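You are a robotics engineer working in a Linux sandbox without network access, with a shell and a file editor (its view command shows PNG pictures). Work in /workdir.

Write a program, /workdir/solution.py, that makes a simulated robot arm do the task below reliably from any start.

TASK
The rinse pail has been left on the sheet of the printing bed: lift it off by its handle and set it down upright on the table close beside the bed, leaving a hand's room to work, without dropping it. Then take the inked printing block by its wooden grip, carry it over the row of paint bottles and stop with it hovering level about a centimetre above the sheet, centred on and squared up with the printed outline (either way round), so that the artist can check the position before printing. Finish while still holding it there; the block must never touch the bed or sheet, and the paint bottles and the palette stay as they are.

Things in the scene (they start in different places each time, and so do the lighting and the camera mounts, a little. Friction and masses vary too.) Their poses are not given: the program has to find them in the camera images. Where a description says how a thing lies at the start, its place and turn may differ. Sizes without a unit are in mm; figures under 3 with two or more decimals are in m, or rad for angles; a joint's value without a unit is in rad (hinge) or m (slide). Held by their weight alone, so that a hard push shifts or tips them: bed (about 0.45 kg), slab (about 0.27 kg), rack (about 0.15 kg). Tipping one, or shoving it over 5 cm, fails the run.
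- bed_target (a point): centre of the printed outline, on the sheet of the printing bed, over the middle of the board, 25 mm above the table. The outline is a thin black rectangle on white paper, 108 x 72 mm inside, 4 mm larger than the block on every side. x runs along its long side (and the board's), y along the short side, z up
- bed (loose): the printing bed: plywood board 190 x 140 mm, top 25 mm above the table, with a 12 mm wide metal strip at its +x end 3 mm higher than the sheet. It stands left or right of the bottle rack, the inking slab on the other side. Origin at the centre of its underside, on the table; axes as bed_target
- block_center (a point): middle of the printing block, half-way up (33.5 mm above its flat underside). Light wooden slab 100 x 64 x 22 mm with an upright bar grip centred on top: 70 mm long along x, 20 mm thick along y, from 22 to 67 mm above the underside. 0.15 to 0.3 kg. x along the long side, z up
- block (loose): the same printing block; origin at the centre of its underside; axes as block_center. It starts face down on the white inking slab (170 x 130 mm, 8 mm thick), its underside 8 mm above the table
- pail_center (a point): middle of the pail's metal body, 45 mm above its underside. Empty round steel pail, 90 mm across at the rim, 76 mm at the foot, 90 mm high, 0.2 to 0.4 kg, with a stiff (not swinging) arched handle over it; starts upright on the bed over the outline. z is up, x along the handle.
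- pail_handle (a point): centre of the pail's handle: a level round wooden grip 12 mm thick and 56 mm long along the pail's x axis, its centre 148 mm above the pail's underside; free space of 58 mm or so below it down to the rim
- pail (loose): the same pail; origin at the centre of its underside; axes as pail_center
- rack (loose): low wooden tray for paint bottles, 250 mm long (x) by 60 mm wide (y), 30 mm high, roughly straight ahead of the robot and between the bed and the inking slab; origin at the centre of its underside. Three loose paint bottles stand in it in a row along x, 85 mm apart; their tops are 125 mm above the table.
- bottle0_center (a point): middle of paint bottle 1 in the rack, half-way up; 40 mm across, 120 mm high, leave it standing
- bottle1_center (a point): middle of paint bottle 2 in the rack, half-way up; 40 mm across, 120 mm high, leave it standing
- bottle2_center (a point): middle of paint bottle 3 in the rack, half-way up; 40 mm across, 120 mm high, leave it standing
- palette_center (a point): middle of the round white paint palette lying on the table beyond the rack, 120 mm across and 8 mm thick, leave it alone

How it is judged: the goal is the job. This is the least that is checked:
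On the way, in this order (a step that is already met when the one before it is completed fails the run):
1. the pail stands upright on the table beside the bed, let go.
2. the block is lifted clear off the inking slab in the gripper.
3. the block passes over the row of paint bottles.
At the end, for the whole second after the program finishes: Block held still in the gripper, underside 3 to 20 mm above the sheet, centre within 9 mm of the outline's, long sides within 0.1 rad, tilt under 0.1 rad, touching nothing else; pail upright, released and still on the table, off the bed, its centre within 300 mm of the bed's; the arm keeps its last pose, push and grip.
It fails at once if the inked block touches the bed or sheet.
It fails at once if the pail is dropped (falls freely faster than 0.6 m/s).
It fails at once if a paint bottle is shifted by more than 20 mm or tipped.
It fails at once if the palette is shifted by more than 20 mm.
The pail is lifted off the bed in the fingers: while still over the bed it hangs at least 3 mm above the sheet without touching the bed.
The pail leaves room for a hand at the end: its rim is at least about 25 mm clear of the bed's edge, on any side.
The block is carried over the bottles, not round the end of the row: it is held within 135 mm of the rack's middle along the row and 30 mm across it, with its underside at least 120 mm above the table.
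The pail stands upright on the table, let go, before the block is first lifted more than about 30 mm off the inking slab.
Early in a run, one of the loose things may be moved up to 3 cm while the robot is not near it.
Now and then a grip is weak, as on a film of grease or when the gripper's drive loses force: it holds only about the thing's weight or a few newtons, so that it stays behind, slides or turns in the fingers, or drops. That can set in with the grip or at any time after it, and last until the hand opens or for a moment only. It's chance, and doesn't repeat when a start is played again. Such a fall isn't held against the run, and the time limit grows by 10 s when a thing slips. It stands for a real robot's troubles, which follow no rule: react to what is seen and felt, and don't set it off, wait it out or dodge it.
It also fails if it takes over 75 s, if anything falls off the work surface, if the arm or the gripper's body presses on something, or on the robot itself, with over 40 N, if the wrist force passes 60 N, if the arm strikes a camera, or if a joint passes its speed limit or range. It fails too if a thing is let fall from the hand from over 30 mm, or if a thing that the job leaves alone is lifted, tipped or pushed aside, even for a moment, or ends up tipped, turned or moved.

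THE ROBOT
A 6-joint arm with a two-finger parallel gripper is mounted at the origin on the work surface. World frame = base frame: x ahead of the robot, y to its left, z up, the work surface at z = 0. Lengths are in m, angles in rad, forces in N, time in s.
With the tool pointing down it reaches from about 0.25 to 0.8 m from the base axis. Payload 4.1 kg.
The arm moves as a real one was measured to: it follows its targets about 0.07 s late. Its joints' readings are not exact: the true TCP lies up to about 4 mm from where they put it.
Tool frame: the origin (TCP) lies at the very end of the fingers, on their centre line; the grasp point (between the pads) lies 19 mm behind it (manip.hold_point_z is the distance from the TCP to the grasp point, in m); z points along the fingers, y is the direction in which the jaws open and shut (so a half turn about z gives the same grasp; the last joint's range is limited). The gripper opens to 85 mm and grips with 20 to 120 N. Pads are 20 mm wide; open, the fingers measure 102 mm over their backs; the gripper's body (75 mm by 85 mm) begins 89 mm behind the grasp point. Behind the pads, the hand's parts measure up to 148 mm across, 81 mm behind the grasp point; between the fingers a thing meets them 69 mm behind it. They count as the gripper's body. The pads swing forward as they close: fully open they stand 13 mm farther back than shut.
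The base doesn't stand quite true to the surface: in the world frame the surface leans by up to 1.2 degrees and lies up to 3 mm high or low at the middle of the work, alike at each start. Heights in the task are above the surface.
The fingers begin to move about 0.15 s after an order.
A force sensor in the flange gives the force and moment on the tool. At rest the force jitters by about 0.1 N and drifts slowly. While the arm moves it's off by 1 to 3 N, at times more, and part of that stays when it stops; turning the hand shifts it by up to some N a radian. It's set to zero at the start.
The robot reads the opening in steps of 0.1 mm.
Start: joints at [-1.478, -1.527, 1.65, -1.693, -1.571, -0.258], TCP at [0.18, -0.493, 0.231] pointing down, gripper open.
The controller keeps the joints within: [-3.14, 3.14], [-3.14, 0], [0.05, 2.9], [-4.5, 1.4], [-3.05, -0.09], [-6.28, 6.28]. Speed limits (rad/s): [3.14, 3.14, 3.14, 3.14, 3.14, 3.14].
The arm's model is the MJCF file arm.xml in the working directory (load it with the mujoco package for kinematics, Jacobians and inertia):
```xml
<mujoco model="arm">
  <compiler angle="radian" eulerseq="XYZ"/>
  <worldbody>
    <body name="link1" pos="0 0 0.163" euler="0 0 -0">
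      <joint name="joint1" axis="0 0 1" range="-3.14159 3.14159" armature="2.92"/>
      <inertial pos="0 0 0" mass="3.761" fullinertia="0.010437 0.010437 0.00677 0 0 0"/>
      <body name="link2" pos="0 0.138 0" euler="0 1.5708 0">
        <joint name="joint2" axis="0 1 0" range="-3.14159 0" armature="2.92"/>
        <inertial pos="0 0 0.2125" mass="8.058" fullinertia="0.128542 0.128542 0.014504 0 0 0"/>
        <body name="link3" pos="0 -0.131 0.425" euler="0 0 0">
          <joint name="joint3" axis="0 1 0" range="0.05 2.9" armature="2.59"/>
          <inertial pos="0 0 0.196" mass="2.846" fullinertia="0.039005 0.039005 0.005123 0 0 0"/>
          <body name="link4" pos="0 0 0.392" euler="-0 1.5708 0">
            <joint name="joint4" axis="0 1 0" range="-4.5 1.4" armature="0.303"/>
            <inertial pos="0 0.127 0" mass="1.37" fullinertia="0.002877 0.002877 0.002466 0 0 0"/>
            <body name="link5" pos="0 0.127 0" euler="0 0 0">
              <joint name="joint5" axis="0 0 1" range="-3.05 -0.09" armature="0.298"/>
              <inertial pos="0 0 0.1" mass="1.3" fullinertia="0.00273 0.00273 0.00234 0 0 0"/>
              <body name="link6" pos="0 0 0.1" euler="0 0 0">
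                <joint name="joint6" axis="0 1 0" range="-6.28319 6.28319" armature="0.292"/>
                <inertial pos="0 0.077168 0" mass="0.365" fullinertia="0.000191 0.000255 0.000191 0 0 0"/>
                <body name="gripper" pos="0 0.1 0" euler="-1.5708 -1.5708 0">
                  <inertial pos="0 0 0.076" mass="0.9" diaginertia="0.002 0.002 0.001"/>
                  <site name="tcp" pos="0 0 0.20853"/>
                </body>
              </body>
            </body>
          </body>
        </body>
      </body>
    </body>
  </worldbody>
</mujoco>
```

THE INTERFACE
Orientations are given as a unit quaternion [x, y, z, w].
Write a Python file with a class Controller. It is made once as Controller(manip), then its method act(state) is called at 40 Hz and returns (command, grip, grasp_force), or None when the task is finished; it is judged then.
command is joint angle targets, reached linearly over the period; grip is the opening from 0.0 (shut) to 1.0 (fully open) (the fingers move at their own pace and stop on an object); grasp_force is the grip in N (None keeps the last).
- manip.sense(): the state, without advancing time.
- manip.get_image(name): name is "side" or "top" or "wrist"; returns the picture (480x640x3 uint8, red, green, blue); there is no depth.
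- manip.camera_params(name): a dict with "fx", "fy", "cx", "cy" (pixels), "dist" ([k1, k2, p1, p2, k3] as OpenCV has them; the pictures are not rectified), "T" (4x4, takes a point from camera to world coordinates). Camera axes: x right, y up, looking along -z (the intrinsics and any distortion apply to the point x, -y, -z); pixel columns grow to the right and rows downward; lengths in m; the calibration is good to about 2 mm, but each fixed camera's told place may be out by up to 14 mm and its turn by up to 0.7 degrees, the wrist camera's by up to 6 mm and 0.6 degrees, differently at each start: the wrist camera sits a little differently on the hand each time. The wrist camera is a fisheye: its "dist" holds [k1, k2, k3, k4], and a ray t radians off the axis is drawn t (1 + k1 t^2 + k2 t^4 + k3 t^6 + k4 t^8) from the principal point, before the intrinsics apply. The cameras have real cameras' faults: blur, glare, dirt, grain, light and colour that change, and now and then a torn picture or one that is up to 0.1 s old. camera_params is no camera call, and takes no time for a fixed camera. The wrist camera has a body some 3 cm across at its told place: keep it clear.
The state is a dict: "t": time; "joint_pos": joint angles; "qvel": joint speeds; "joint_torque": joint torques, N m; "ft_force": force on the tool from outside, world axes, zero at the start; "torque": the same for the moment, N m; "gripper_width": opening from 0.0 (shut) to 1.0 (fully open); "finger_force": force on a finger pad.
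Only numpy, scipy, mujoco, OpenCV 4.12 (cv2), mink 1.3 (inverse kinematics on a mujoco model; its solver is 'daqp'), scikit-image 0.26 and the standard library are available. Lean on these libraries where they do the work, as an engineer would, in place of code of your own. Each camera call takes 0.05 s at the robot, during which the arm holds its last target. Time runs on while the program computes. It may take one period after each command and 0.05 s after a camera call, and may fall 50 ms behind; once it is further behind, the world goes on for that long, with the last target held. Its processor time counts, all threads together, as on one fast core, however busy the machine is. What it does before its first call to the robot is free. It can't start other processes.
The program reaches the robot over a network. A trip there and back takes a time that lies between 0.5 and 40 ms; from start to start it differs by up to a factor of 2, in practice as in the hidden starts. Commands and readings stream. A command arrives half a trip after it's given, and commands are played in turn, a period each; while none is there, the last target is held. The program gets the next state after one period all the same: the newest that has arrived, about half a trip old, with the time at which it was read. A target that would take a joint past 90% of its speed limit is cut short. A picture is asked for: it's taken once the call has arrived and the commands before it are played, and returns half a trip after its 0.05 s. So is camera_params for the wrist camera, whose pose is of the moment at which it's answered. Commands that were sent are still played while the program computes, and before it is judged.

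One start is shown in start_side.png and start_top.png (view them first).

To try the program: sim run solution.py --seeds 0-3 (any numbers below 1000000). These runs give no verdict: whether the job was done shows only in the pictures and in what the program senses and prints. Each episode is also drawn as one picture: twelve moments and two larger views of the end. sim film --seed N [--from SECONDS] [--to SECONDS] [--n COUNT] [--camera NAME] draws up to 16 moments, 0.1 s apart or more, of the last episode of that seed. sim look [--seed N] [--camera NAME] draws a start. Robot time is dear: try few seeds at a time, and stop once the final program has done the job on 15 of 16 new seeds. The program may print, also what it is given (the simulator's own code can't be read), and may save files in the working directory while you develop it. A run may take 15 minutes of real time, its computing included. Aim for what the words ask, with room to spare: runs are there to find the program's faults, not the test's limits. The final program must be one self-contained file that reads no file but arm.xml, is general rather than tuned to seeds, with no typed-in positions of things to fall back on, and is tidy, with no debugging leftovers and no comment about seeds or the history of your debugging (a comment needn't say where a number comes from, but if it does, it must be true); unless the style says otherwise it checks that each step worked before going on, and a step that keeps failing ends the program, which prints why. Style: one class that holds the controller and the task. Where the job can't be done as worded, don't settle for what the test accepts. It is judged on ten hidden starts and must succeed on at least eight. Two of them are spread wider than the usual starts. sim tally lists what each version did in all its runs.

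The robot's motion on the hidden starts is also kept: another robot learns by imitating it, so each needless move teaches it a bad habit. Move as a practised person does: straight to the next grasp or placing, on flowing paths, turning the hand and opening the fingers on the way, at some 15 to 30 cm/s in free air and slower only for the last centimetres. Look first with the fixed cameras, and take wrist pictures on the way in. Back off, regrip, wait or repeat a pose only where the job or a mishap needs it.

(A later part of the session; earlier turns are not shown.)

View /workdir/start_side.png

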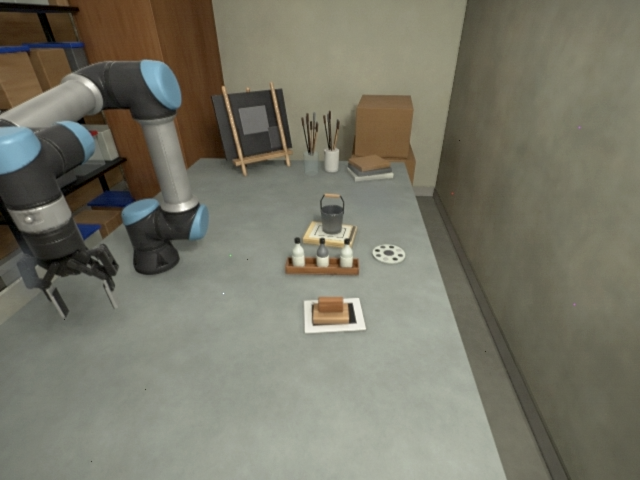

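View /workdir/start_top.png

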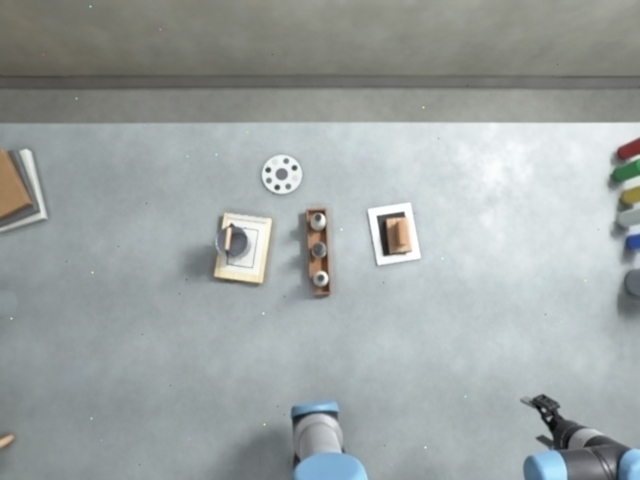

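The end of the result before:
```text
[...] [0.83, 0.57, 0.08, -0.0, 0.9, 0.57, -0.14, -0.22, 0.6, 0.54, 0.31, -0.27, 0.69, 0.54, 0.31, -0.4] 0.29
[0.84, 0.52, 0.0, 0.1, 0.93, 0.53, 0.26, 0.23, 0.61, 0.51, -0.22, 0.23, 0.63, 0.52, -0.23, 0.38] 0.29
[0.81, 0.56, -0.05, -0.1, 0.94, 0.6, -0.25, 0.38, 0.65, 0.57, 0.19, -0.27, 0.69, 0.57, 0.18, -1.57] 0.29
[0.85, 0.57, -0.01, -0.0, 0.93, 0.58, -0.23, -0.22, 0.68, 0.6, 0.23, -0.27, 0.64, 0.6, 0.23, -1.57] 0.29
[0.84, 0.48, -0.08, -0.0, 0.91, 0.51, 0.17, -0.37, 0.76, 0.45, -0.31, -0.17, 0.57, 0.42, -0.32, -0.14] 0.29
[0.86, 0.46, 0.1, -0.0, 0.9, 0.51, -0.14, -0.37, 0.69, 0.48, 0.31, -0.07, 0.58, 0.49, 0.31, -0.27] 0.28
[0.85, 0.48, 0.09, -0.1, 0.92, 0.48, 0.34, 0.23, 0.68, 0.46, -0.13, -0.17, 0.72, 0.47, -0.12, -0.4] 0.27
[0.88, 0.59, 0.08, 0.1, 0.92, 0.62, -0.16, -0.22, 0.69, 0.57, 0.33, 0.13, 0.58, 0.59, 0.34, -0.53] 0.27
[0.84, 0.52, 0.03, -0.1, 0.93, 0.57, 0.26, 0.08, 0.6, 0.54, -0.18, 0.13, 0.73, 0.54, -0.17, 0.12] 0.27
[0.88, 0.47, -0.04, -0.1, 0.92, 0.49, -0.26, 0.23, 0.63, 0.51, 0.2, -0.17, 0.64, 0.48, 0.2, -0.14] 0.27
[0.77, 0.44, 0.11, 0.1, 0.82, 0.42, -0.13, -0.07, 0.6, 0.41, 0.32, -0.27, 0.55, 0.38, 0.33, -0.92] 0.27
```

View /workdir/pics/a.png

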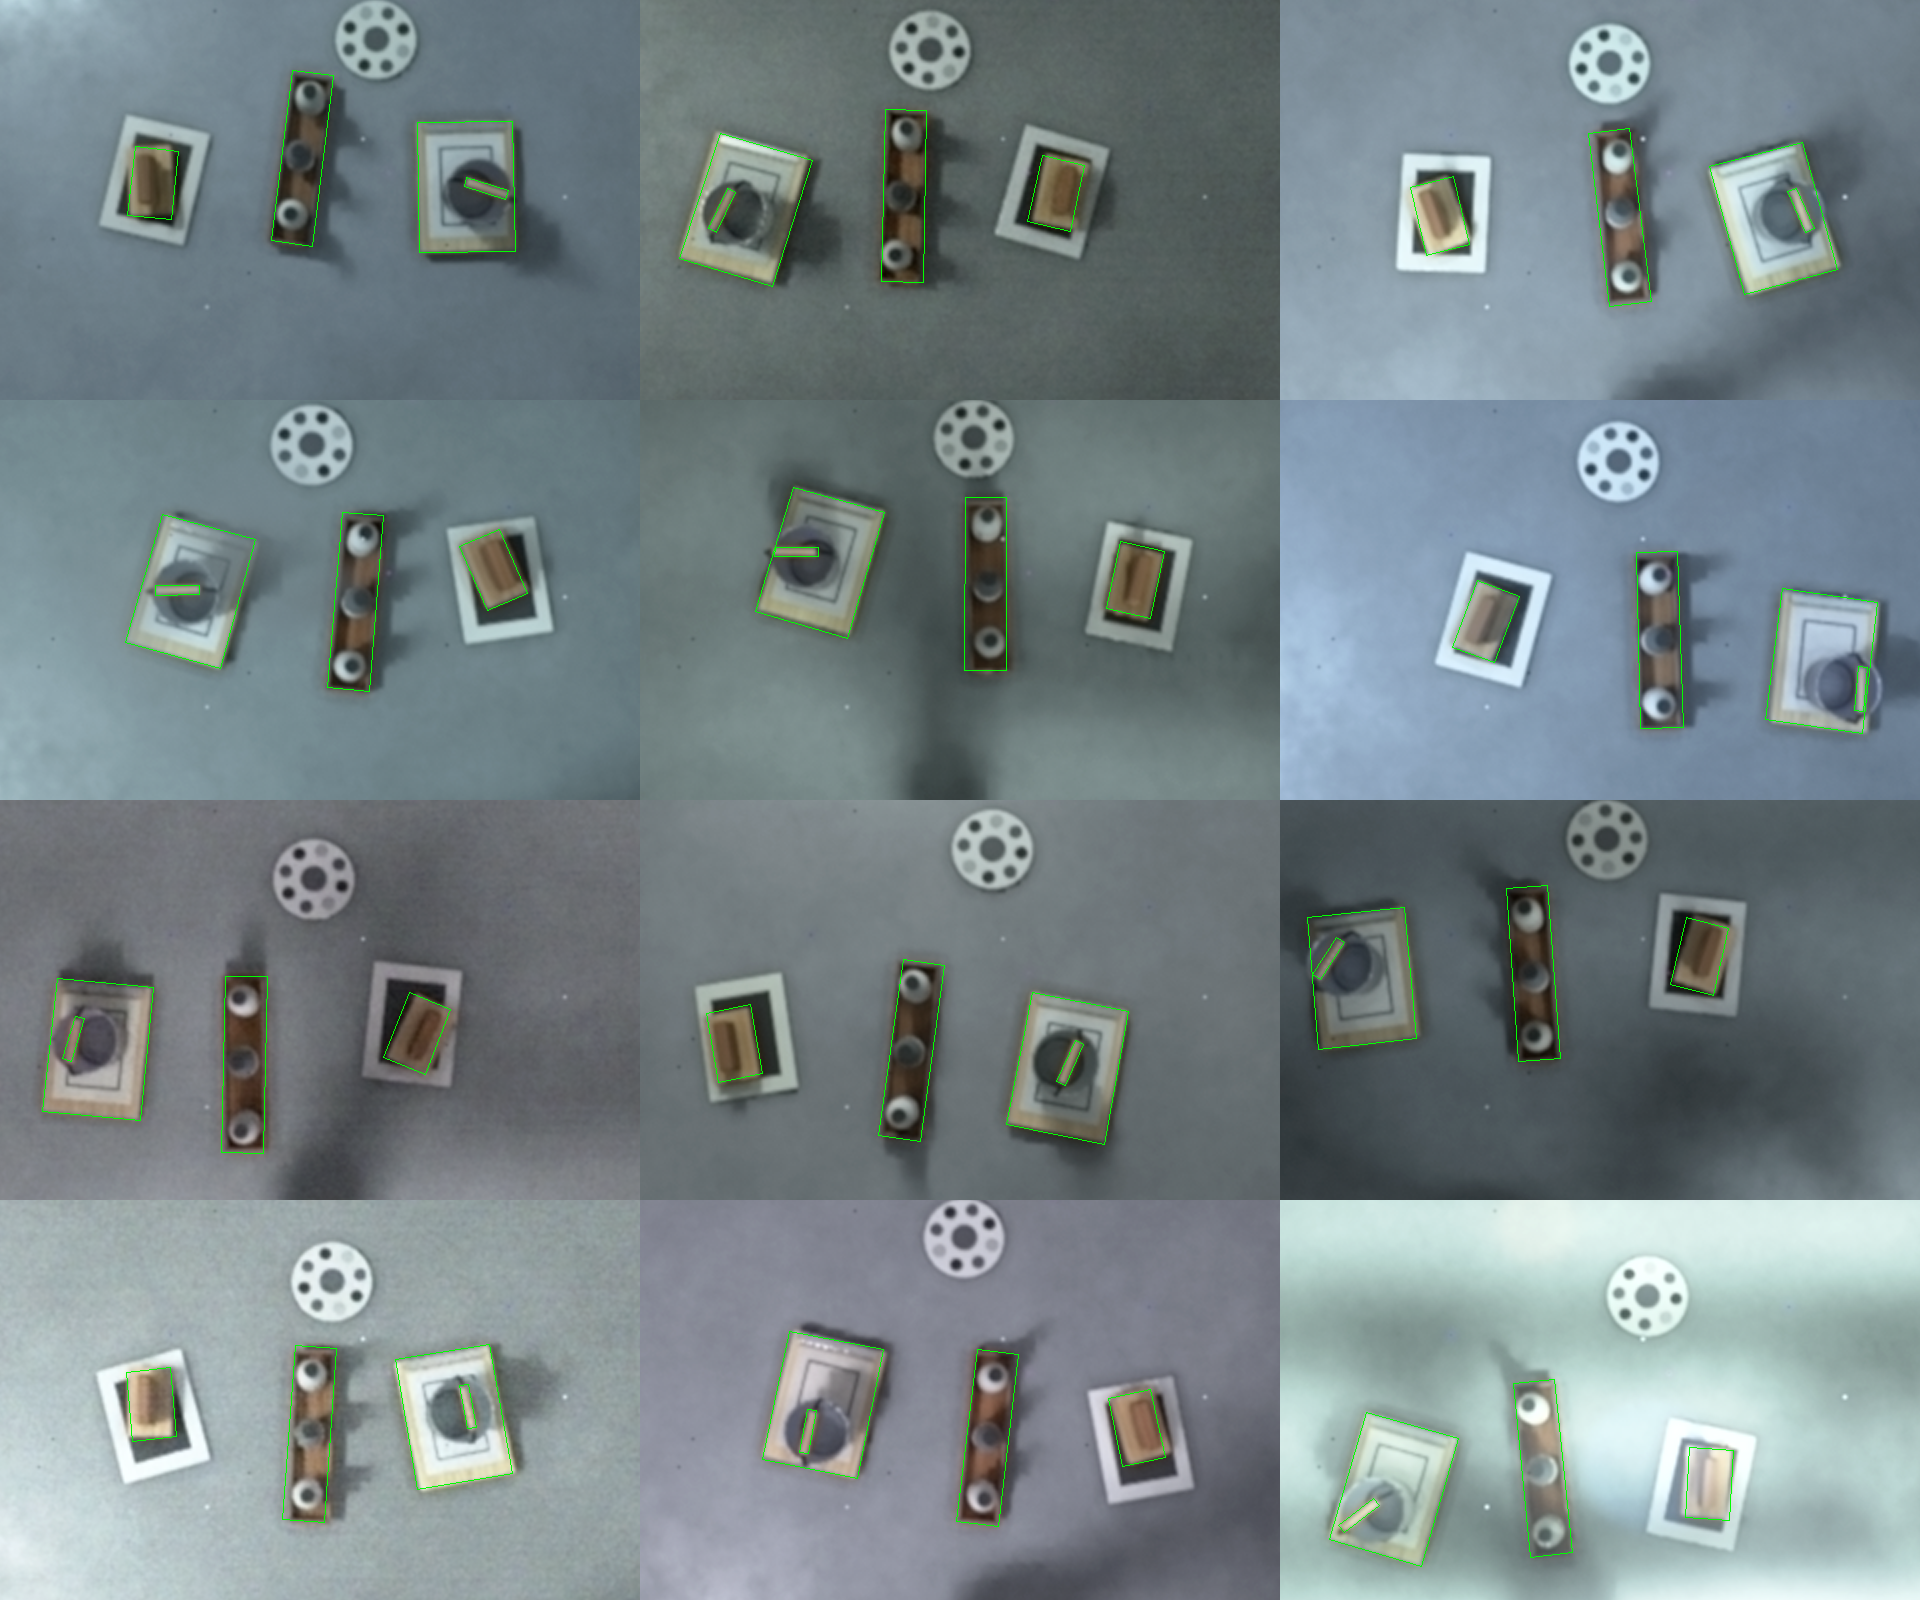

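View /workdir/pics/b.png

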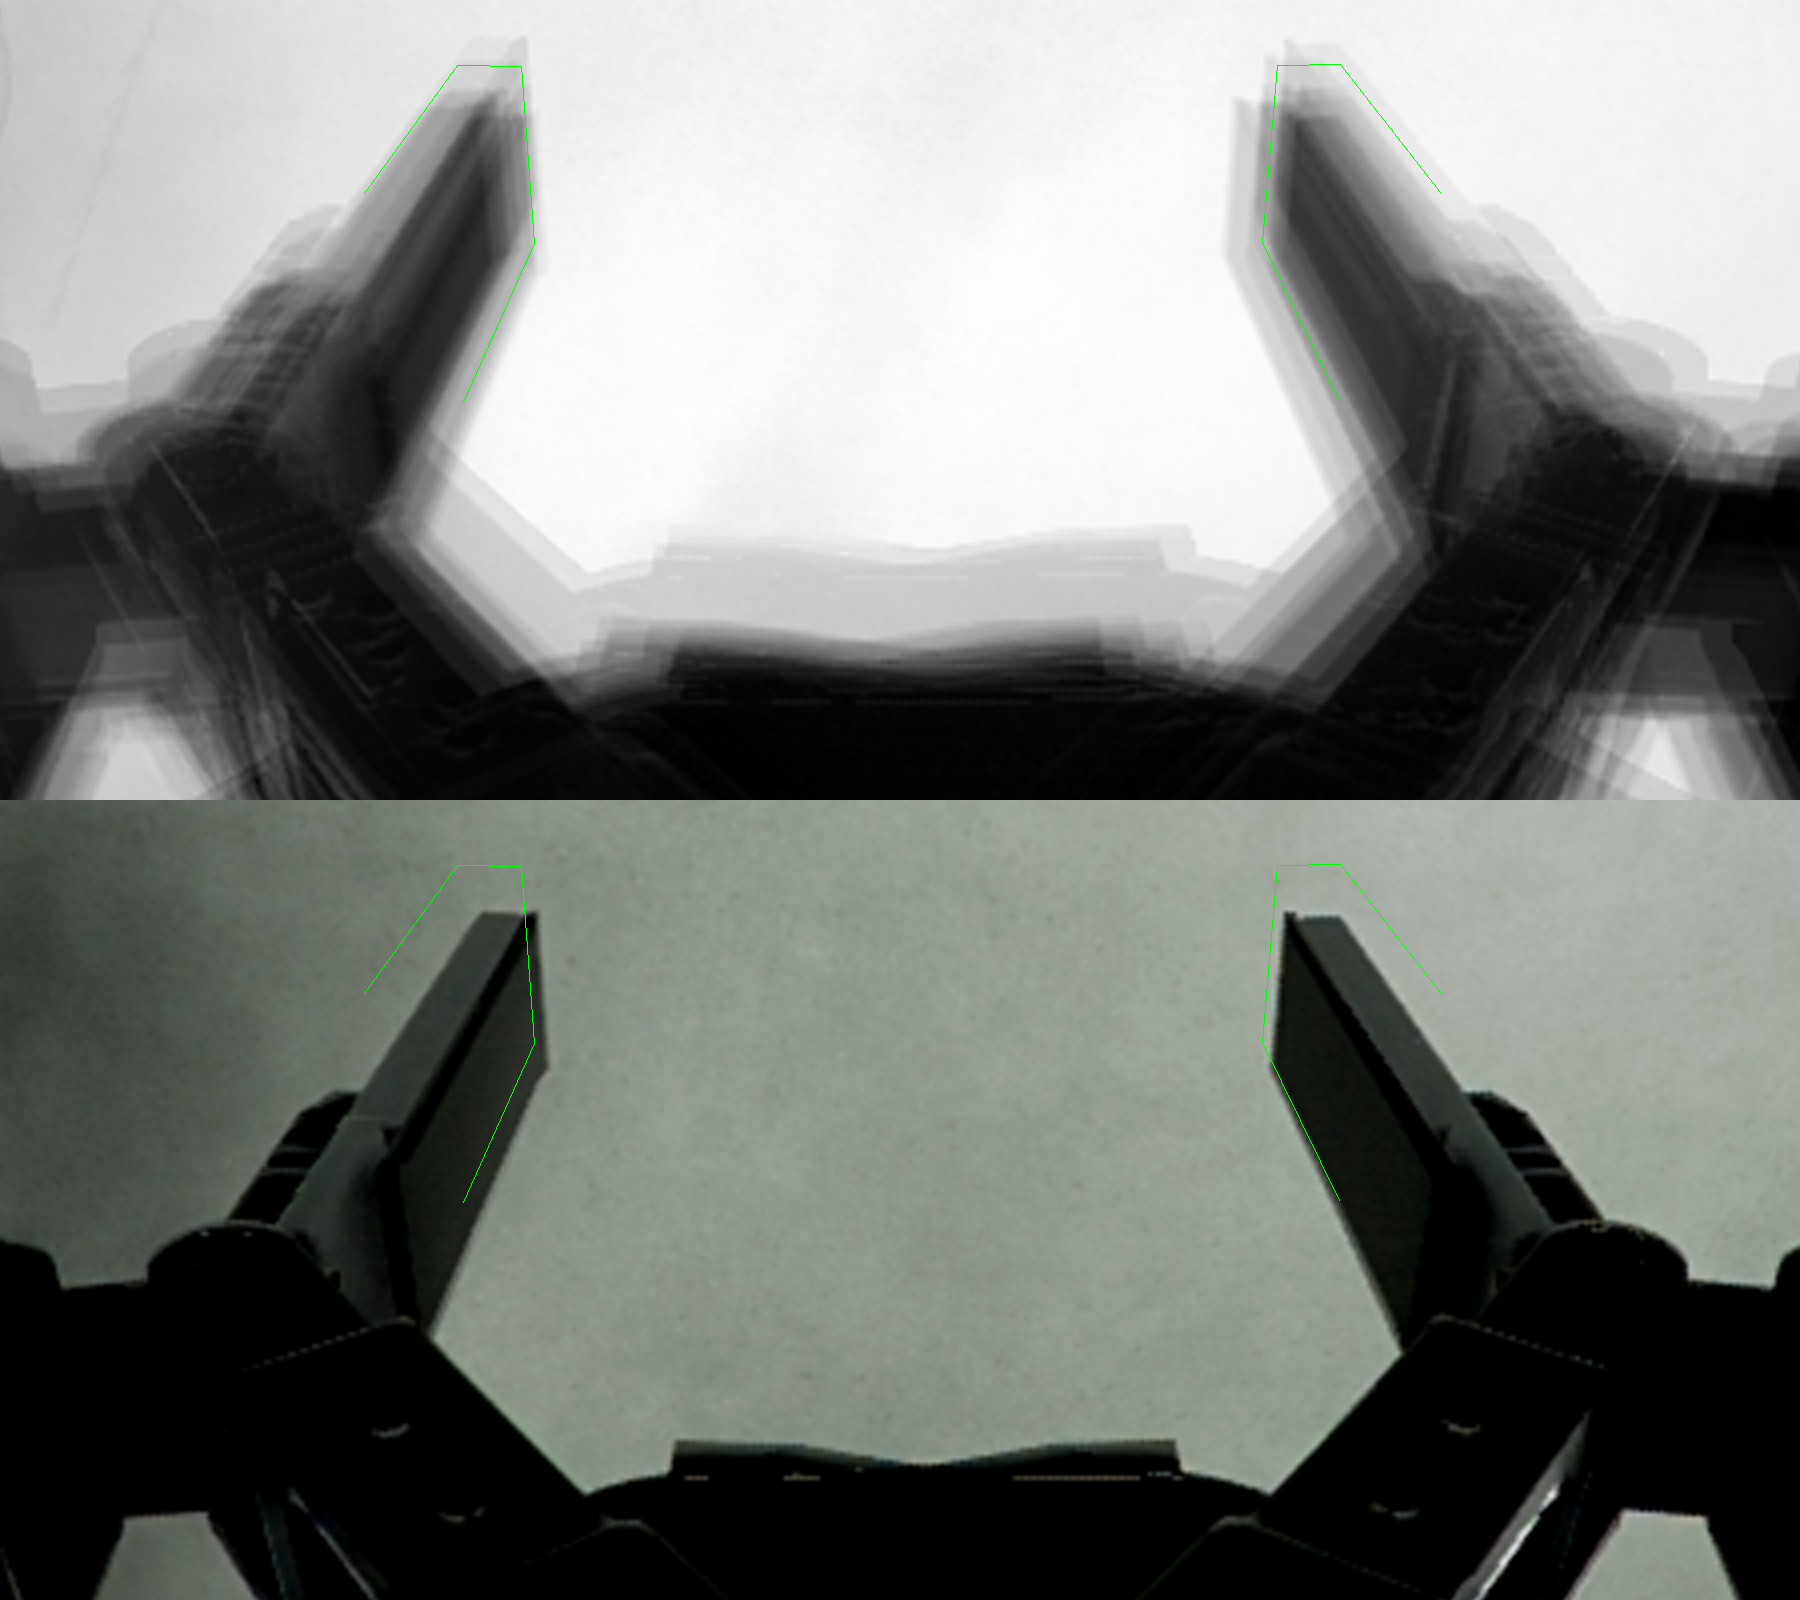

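```bash
cd /workdir; cat > dev/v0body.py <<'E'
import mujoco, mink, pickle, os, time
from collections import deque
from scipy.spatial.transform import Rotation as Rot
cv2.setNumThreads(1)
DT=.025
def near(a,b,p=np.pi): return b+(a-b+p/2)%p-p/2
def hand_T(p):
    T=np.eye(4);T[:3,:3]=Rot.from_euler('xyz',[np.pi,0,p[3]]).as_matrix();T[:3,3]=p[:3];return T
class Controller:
    def __init__(s,m):
        s.m=m;s.model=mujoco.MjModel.from_xml_path('arm.xml');s.data=mujoco.MjData(s.model)
        s.cfg=mink.Configuration(s.model);s.task=mink.FrameTask('tcp','site',1.,1.)
        s.g=s.run();s.grip=1.;s.force=40.;s.log=[];s.pics=[];s.tag=''
    def fk(s,q):
        s.data.qpos[:]=q;mujoco.mj_kinematics(s.model,s.data);T=np.eye(4);T[:3,:3]=s.data.site_xmat[0].reshape(3,3);T[:3,3]=s.data.site_xpos[0];return T
    def act(s,st):
        s.st=st
        try: next(s.g)
        except StopIteration:
            pickle.dump(dict(log=s.log,pics=s.pics,mount=s.mount,wp=s.wp,est=s.est),open('/workdir/data/fly_%d.pkl'%os.getpid(),'wb'));print(os.getpid());return None
        s.hist.append(s.c.copy());p=s.ker@np.array(s.hist)
        s.task.set_target(mink.SE3.from_matrix(hand_T(p)))
        for _ in range(2): s.cfg.integrate_inplace(mink.solve_ik(s.cfg,[s.task],1.,'daqp',damping=1e-6),1.)
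        s.log.append((st,p,s.tag,s.grip))
        return s.cfg.q.copy(),s.grip,s.force
    def go(s,g,v,looks=()):
        a=s.c.copy();g=np.array(g);n=int(max(np.linalg.norm(g[:3]-a[:3])/v,abs(g[3]-a[3])/1.5)/DT)+1
        for i in range(n):
            s.c=a+(g-a)*(i+1)/n
            if any(int(l*n)==i for l in looks): s.pic()
            yield
    def wait(s,t):
        for _ in range(int(t/DT)): yield
    def pic(s):
        img=s.m.get_image('wrist');a=s.m.sense();T=s.fk(a['joint_pos'])
        s.pics.append(dict(img=img,before=s.st,after=a,T=T,tag=s.tag));return dict(s.wp,T=T@s.mount),img
    def run(s):
        q=s.st['joint_pos'];s.cfg.update(q);T=s.fk(q);s.c=np.r_[T[:3,3],np.arctan2(T[1,0],T[0,0])]
        s.ker=np.convolve(np.ones(10),np.ones(7))/70;s.hist=deque([s.c.copy()]*16,16)
        s.wp=s.m.camera_params('wrist');s.mount=np.linalg.inv(T)@s.wp['T'];s.tag='start';s.pic()
        cam=s.m.camera_params('top');F=feats(s.m.get_image('top'))
        r=search(cam,F,RACK,(.55,0),(.32,.3),np.arange(-.7,.71,.1),.006)
        k=search(cam,F,BLOCK,(.55,0),(.32,.55),np.arange(-1.57,1.57,.15),.006)
        b=search(cam,F,BED,(.55,0),(.32,.55),np.arange(-1.57,1.57,.1),.006)
        p=search(cam,F,PAIL,b[1:3],(.11,.11),np.arange(-1.57,1.57,.13),.003)
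        print(np.round([r,k,b,p],3),s.m.sense()['t'])
        s.tag='pail';yield from s.go([p[1],p[2],.27,p[3]],.25,[.8,.95]);yield from s.go([p[1],p[2],.21,p[3]],.1,[.3,.8]);yield from s.wait(.6)
        cam,img=s.pic();p=search(cam,feats(img),PAIL,p[1:3],(.09,.09),p[3]+np.arange(-.2,.2,.04),.0015);print(np.round(p,3))
        s.grip=.55;yield from s.go([p[1],p[2],.152,p[3]],.1,[.8]);yield from s.wait(.5);s.pic()
        s.tag='pailgrip';s.grip=0;yield from s.wait(1);yield from s.go([p[1],p[2],.175,p[3]],.08);yield from s.wait(.6);s.pic()
        sg=np.sign(b[2]-r[2]);spot=np.array(b[1:3])+sg*.185*np.array([-np.sin(b[3]),np.cos(b[3])])
        s.tag='pailcarry';yield from s.go([*spot,.175,p[3]],.2);yield from s.go([*spot,.142,p[3]],.08);yield from s.wait(.5)
        s.tag='paildown';f0=s.st['ft_force'][2]
        for _ in s.go([*spot,.11,p[3]],.015):
            if s.st['ft_force'][2]-f0>3:break
            yield
        s.c[2]=s.fk(s.st['joint_pos'])[2,3];s.hist.extend([s.c.copy()]*16);print('down',s.c)
        yield from s.wait(.3);s.pic();s.grip=.6;yield from s.wait(.6);s.tag='away'
        yield from s.go([*spot,.23,p[3]],.2);s.pic()
        yield from s.go([r[1],r[2],.22,(p[3]+k[3])/2],.25,[.5,.7]);s.tag='block'
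        yield from s.go([k[1],k[2],.18,k[3]],.25,[.9]);yield from s.go([k[1],k[2],.11,k[3]],.12,[.3,.8]);yield from s.wait(.6)
        cam,img=s.pic();k=search(cam,feats(img),BLOCK,k[1:3],(.1,.1),k[3]+np.arange(-.2,.2,.03),.0015);print(np.round(k,3))
        yield from s.go([k[1],k[2],.045,k[3]],.1,[.8]);yield from s.wait(.5);s.pic()
        s.tag='blockgrip';s.grip=0;s.force=60.;yield from s.wait(1);s.pic();s.tag='held'
        yield from s.go([k[1],k[2],.2,k[3]],.2,[.4]);yield from s.go([b[1],b[2],.2,b[3]],.25,[.3,.6,.95]);s.tag='bed'
        yield from s.go([b[1],b[2],.12,b[3]],.1,[.2,.6,.95]);yield from s.wait(.6)
        cam,img=s.pic()
        yield from s.go([b[1],b[2],.08,b[3]],.05);yield from s.wait(.6);s.pic();s.pic()
        s.est=dict(r=r,k=k,b=b,p=p,spot=spot)
E
cat dev/lib0.py dev/v0body.py > dev/v0.py; sim run dev/v0.py --seeds 0-3; ls pics
```

```text
seed 0: ran (27.62 s, 0.46 s of it while the program computed)
  peaks (forces smoothed over 0.04 s; joint_speed as a share of its limit): {'wrist_N': 6.41, 'joint_speed': 0.47}
  printed:
    [[ 0.815  0.556 -0.048 -0.1  ]
     [ 0.936  0.598 -0.246  0.38 ]
     [ 0.648  0.574  0.186 -0.27 ]
     [ 0.693  0.565  0.183 -1.57 ]] 0.4833
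    [ 0.44   0.561  0.183 -1.57 ]
    down [ 0.62334532  0.36429762  0.12549405 -1.57      ]
    [ 0.756  0.592 -0.266  0.51 ]
    5478
seed 1: ran (25.72 s, 0.53 s of it while the program computed)
  peaks (forces smoothed over 0.04 s; joint_speed as a share of its limit): {'wrist_N': 6.11, 'joint_speed': 0.17}
  printed:
    [[ 0.844  0.52   0.     0.1  ]
     [ 0.927  0.526  0.258  0.23 ]
     [ 0.61   0.514 -0.222  0.23 ]
     [ 0.627  0.517 -0.228  0.38 ]] 0.45
    [ 0.666  0.524 -0.248  0.34 ]
    down [ 0.55617584 -0.40212828  0.12857915  0.34      ]
    [0.81  0.538 0.25  0.36 ]
    5479
seed 2: ran (27.62 s, 0.46 s of it while the program computed)
  peaks (forces smoothed over 0.04 s; joint_speed as a share of its limit): {'wrist_N': 6.45, 'joint_speed': 0.24}
  printed:
    [[ 0.826  0.568  0.084 -0.   ]
     [ 0.908  0.574 -0.138 -0.22 ]
     [ 0.589  0.544  0.312 -0.27 ]
     [ 0.685  0.535  0.309 -0.4  ]] 0.45
    [ 0.655  0.523  0.309 -0.44 ]
    down [ 0.59334532  0.49029762  0.12575884 -0.44      ]
    [ 0.857  0.565 -0.149 -0.18 ]
    5481
seed 3: ran (26.97 s, 0.45 s of it while the program computed)
  peaks (forces smoothed over 0.04 s; joint_speed as a share of its limit): {'wrist_N': 6.03, 'joint_speed': 0.37}
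  printed:
    [[ 0.85   0.592  0.048 -0.1  ]
     [ 0.933  0.55   0.264 -0.07 ]
     [ 0.702  0.556 -0.192  0.03 ]
     [ 0.65   0.547 -0.192  1.29 ]] 0.4417
    [ 0.608  0.546 -0.184  1.29 ]
    down [ 0.56154917 -0.37691676  0.11395565  1.29      ]
    [0.901 0.558 0.28  0.09 ]
    5480
seed 0 drawn, picture: /workdir/pics/film_16_0.png
seed 1 drawn, picture: /workdir/pics/film_16_1.png
seed 2 drawn, picture: /workdir/pics/film_16_2.png
seed 3 drawn, picture: /workdir/pics/film_16_3.png
4 run
a.png
b.png
film_16_0.png
film_16_1.png
film_16_2.png
film_16_3.png
look_1.png
look_2.png
look_3.png
look_4.png
```

```bash
cd /workdir; python -c "import matplotlib; print(matplotlib.__version__)"; cat > dev/v3.py <<'E'
import pickle,sys,cv2,numpy as np
d=pickle.load(open(sys.argv[1],'rb'));A=[]
for i,p in enumerate(d['pics']):
    I=p['img'].copy();cv2.putText(I,f"{i} {p['tag']} z{p['T'][2,3]:.3f} {p['before']['t']:.3f} {p['after']['t']:.3f}",(5,20),0,.7,(0,255,0),2);A.append(cv2.resize(I,None,fx=.62,fy=.62,interpolation=cv2.INTER_AREA))
while len(A)%5:A.append(A[0]*0)
cv2.imwrite(sys.argv[2],np.vstack([np.hstack(A[i:i+5]) for i in range(0,len(A),5)])[...,::-1])
E
python dev/v3.py data/fly_5478.pkl pics/a.png;python dev/v3.py data/fly_5479.pkl pics/b.png
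```

View /workdir/pics/a.png

View /workdir/pics/b.png

View /workdir/pics/film_16_3.png

```text
Traceback (most recent call last):
  File "<string>", line 1, in <module>
    import matplotlib; print(matplotlib.__version__)
    ^^^^^^^^^^^^^^^^^
ModuleNotFoundError: No module named 'matplotlib'
```

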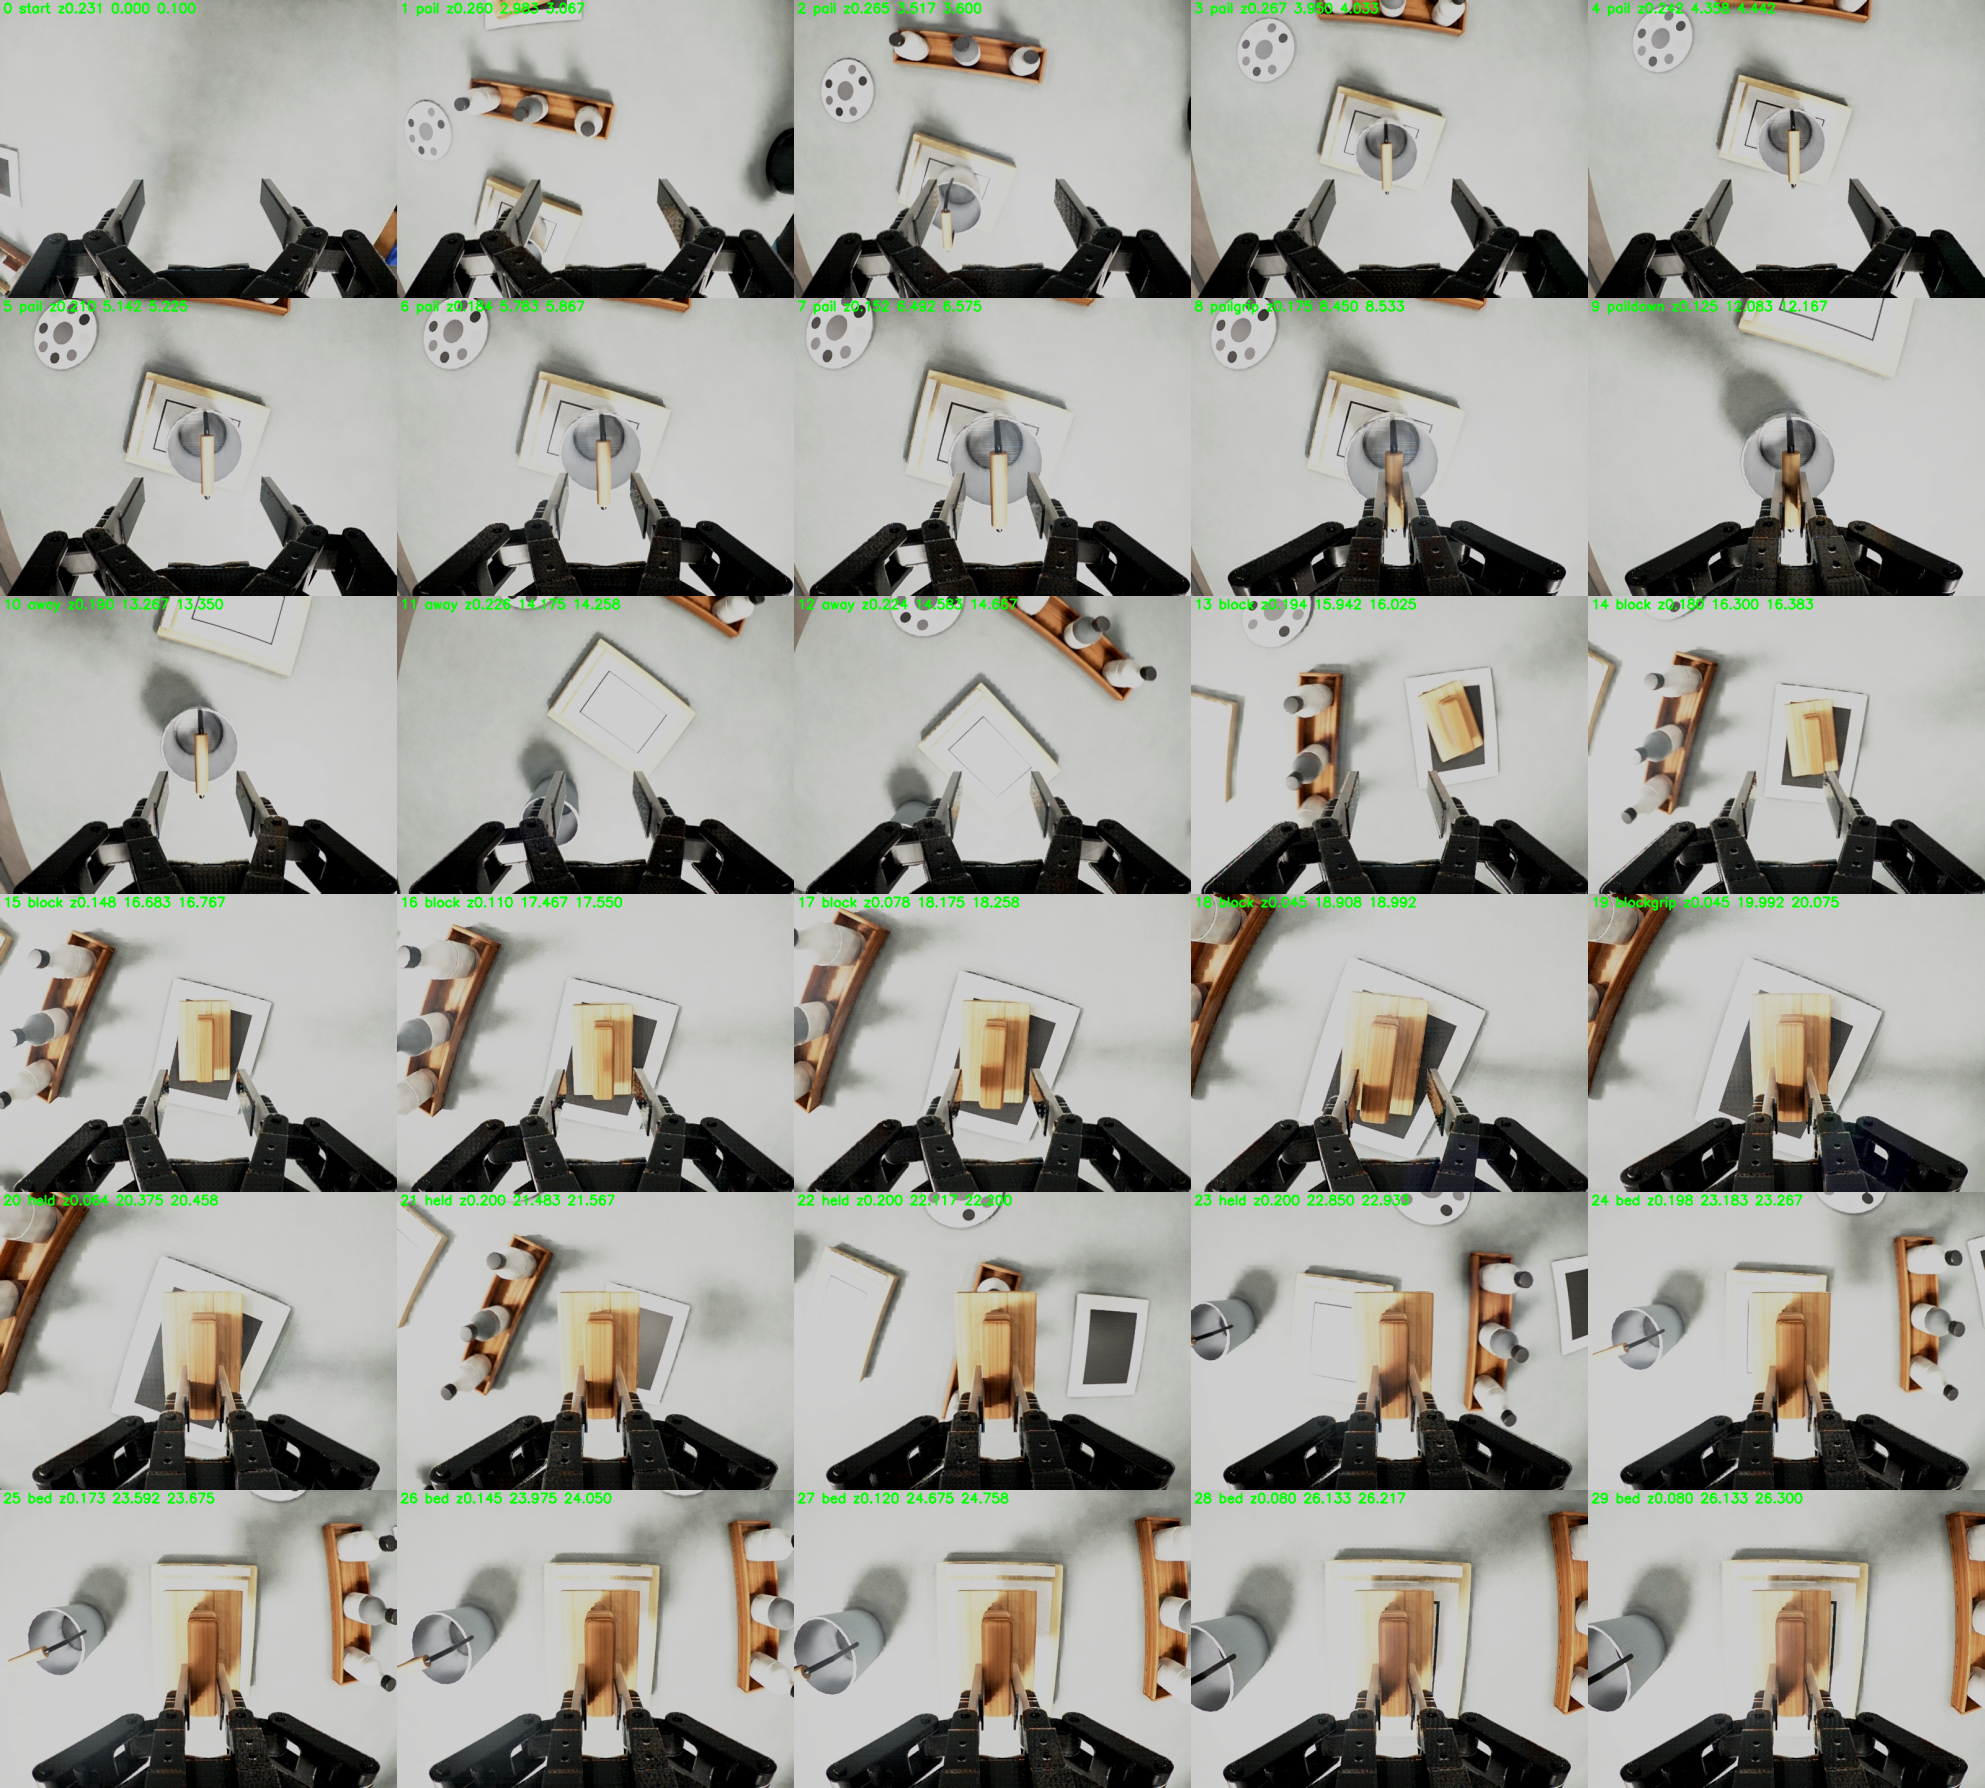

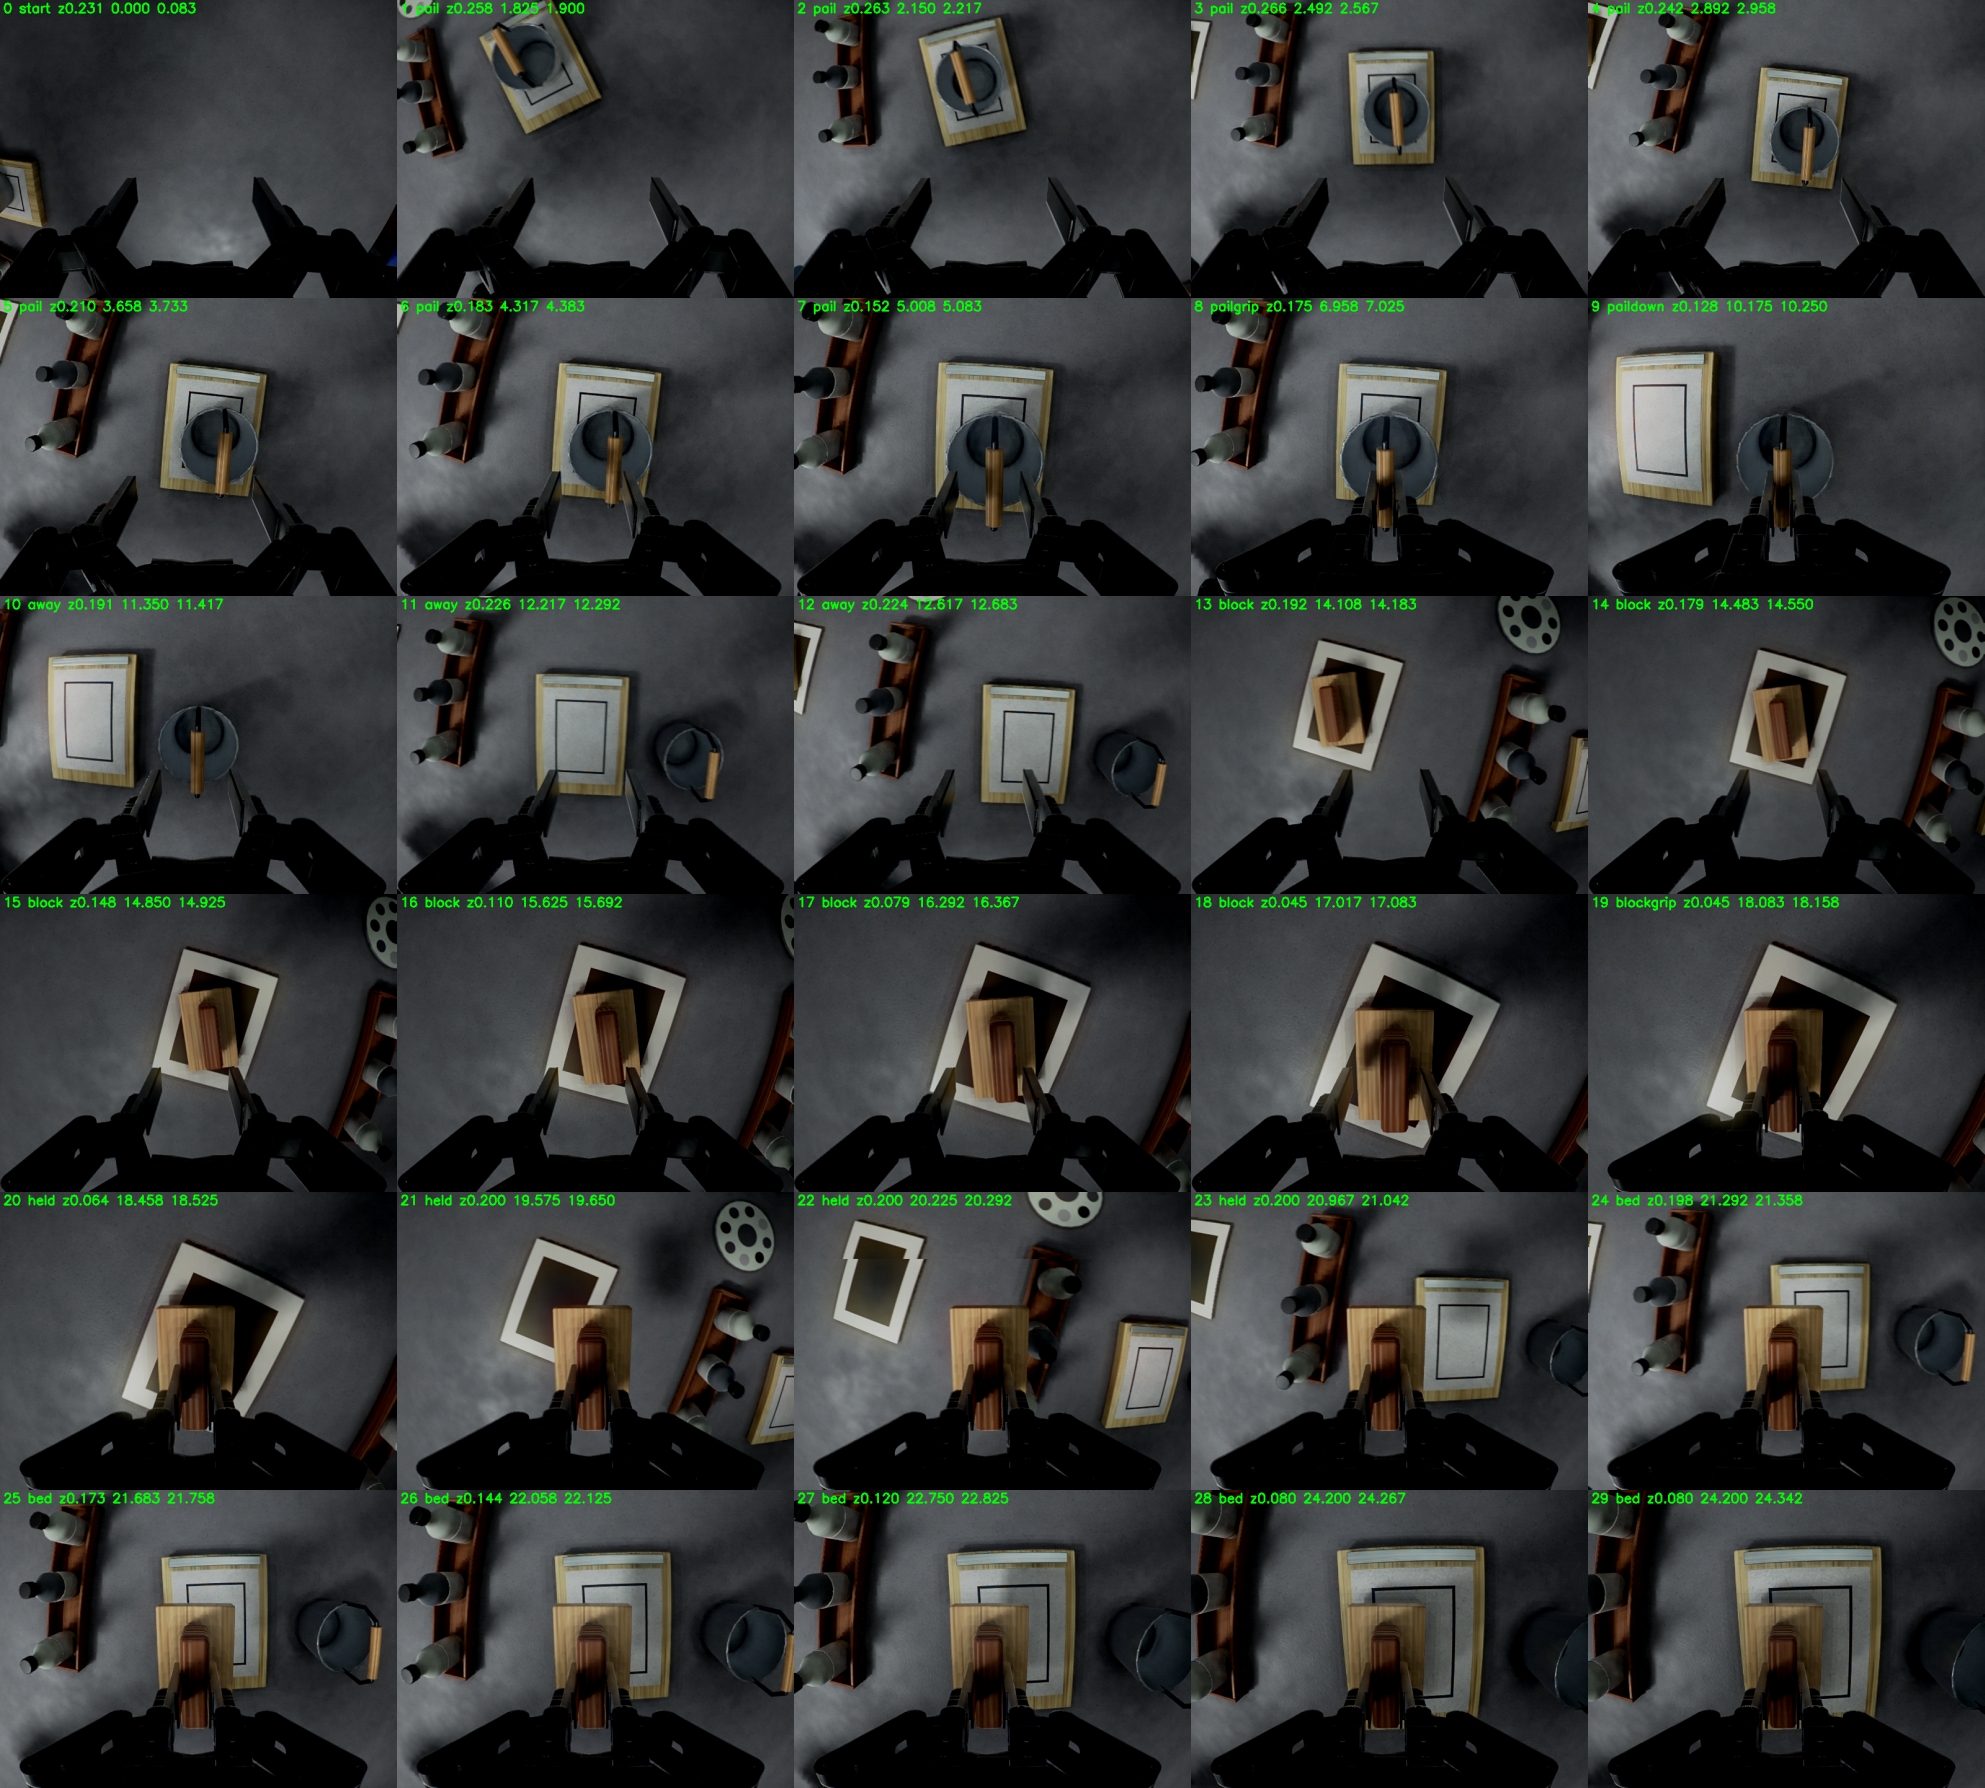

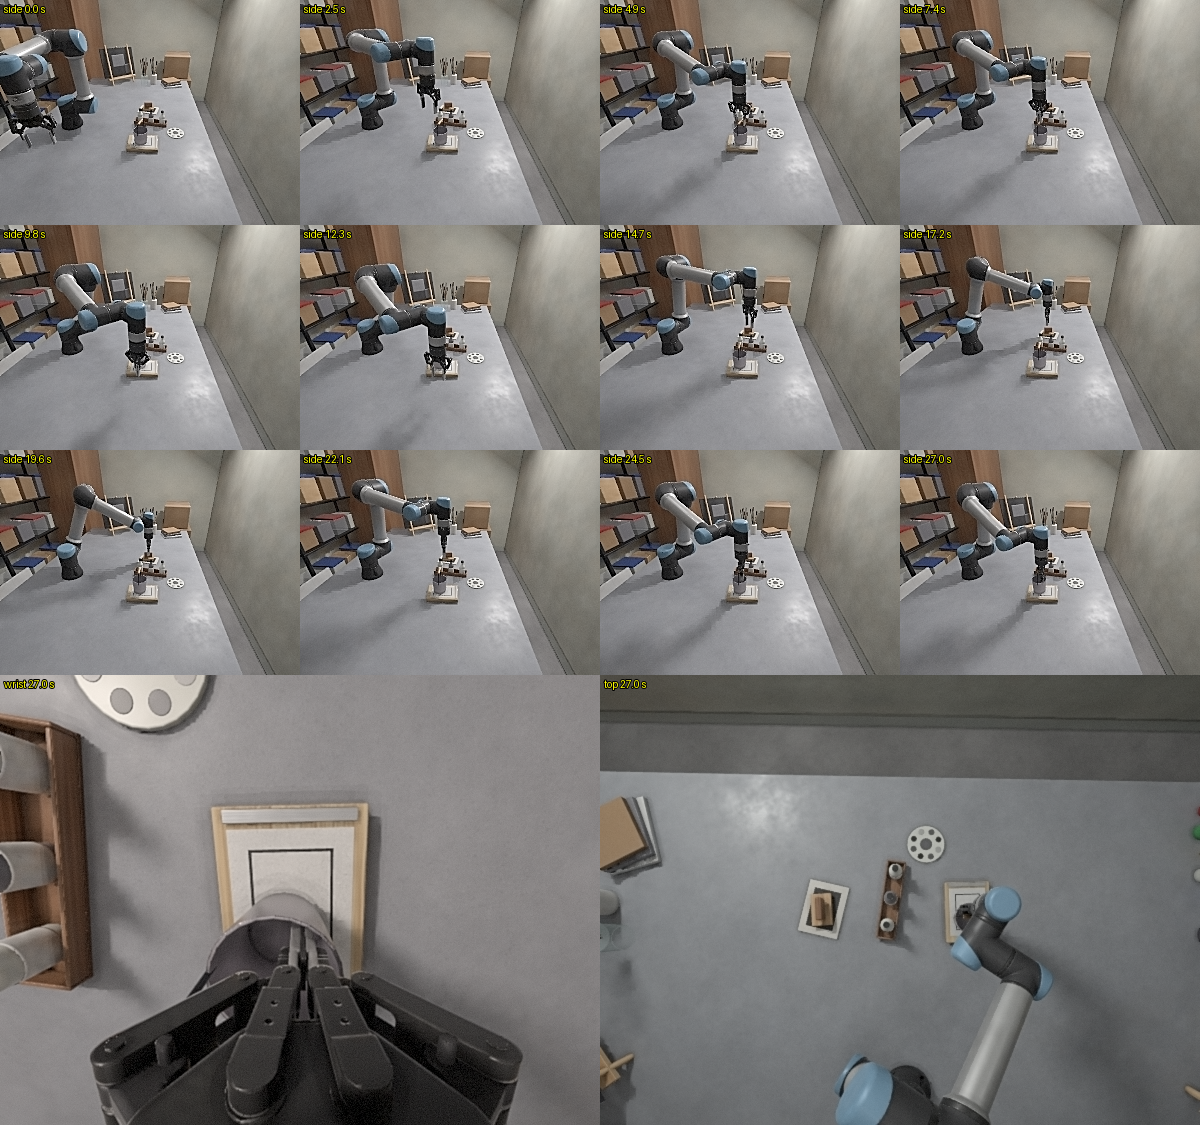

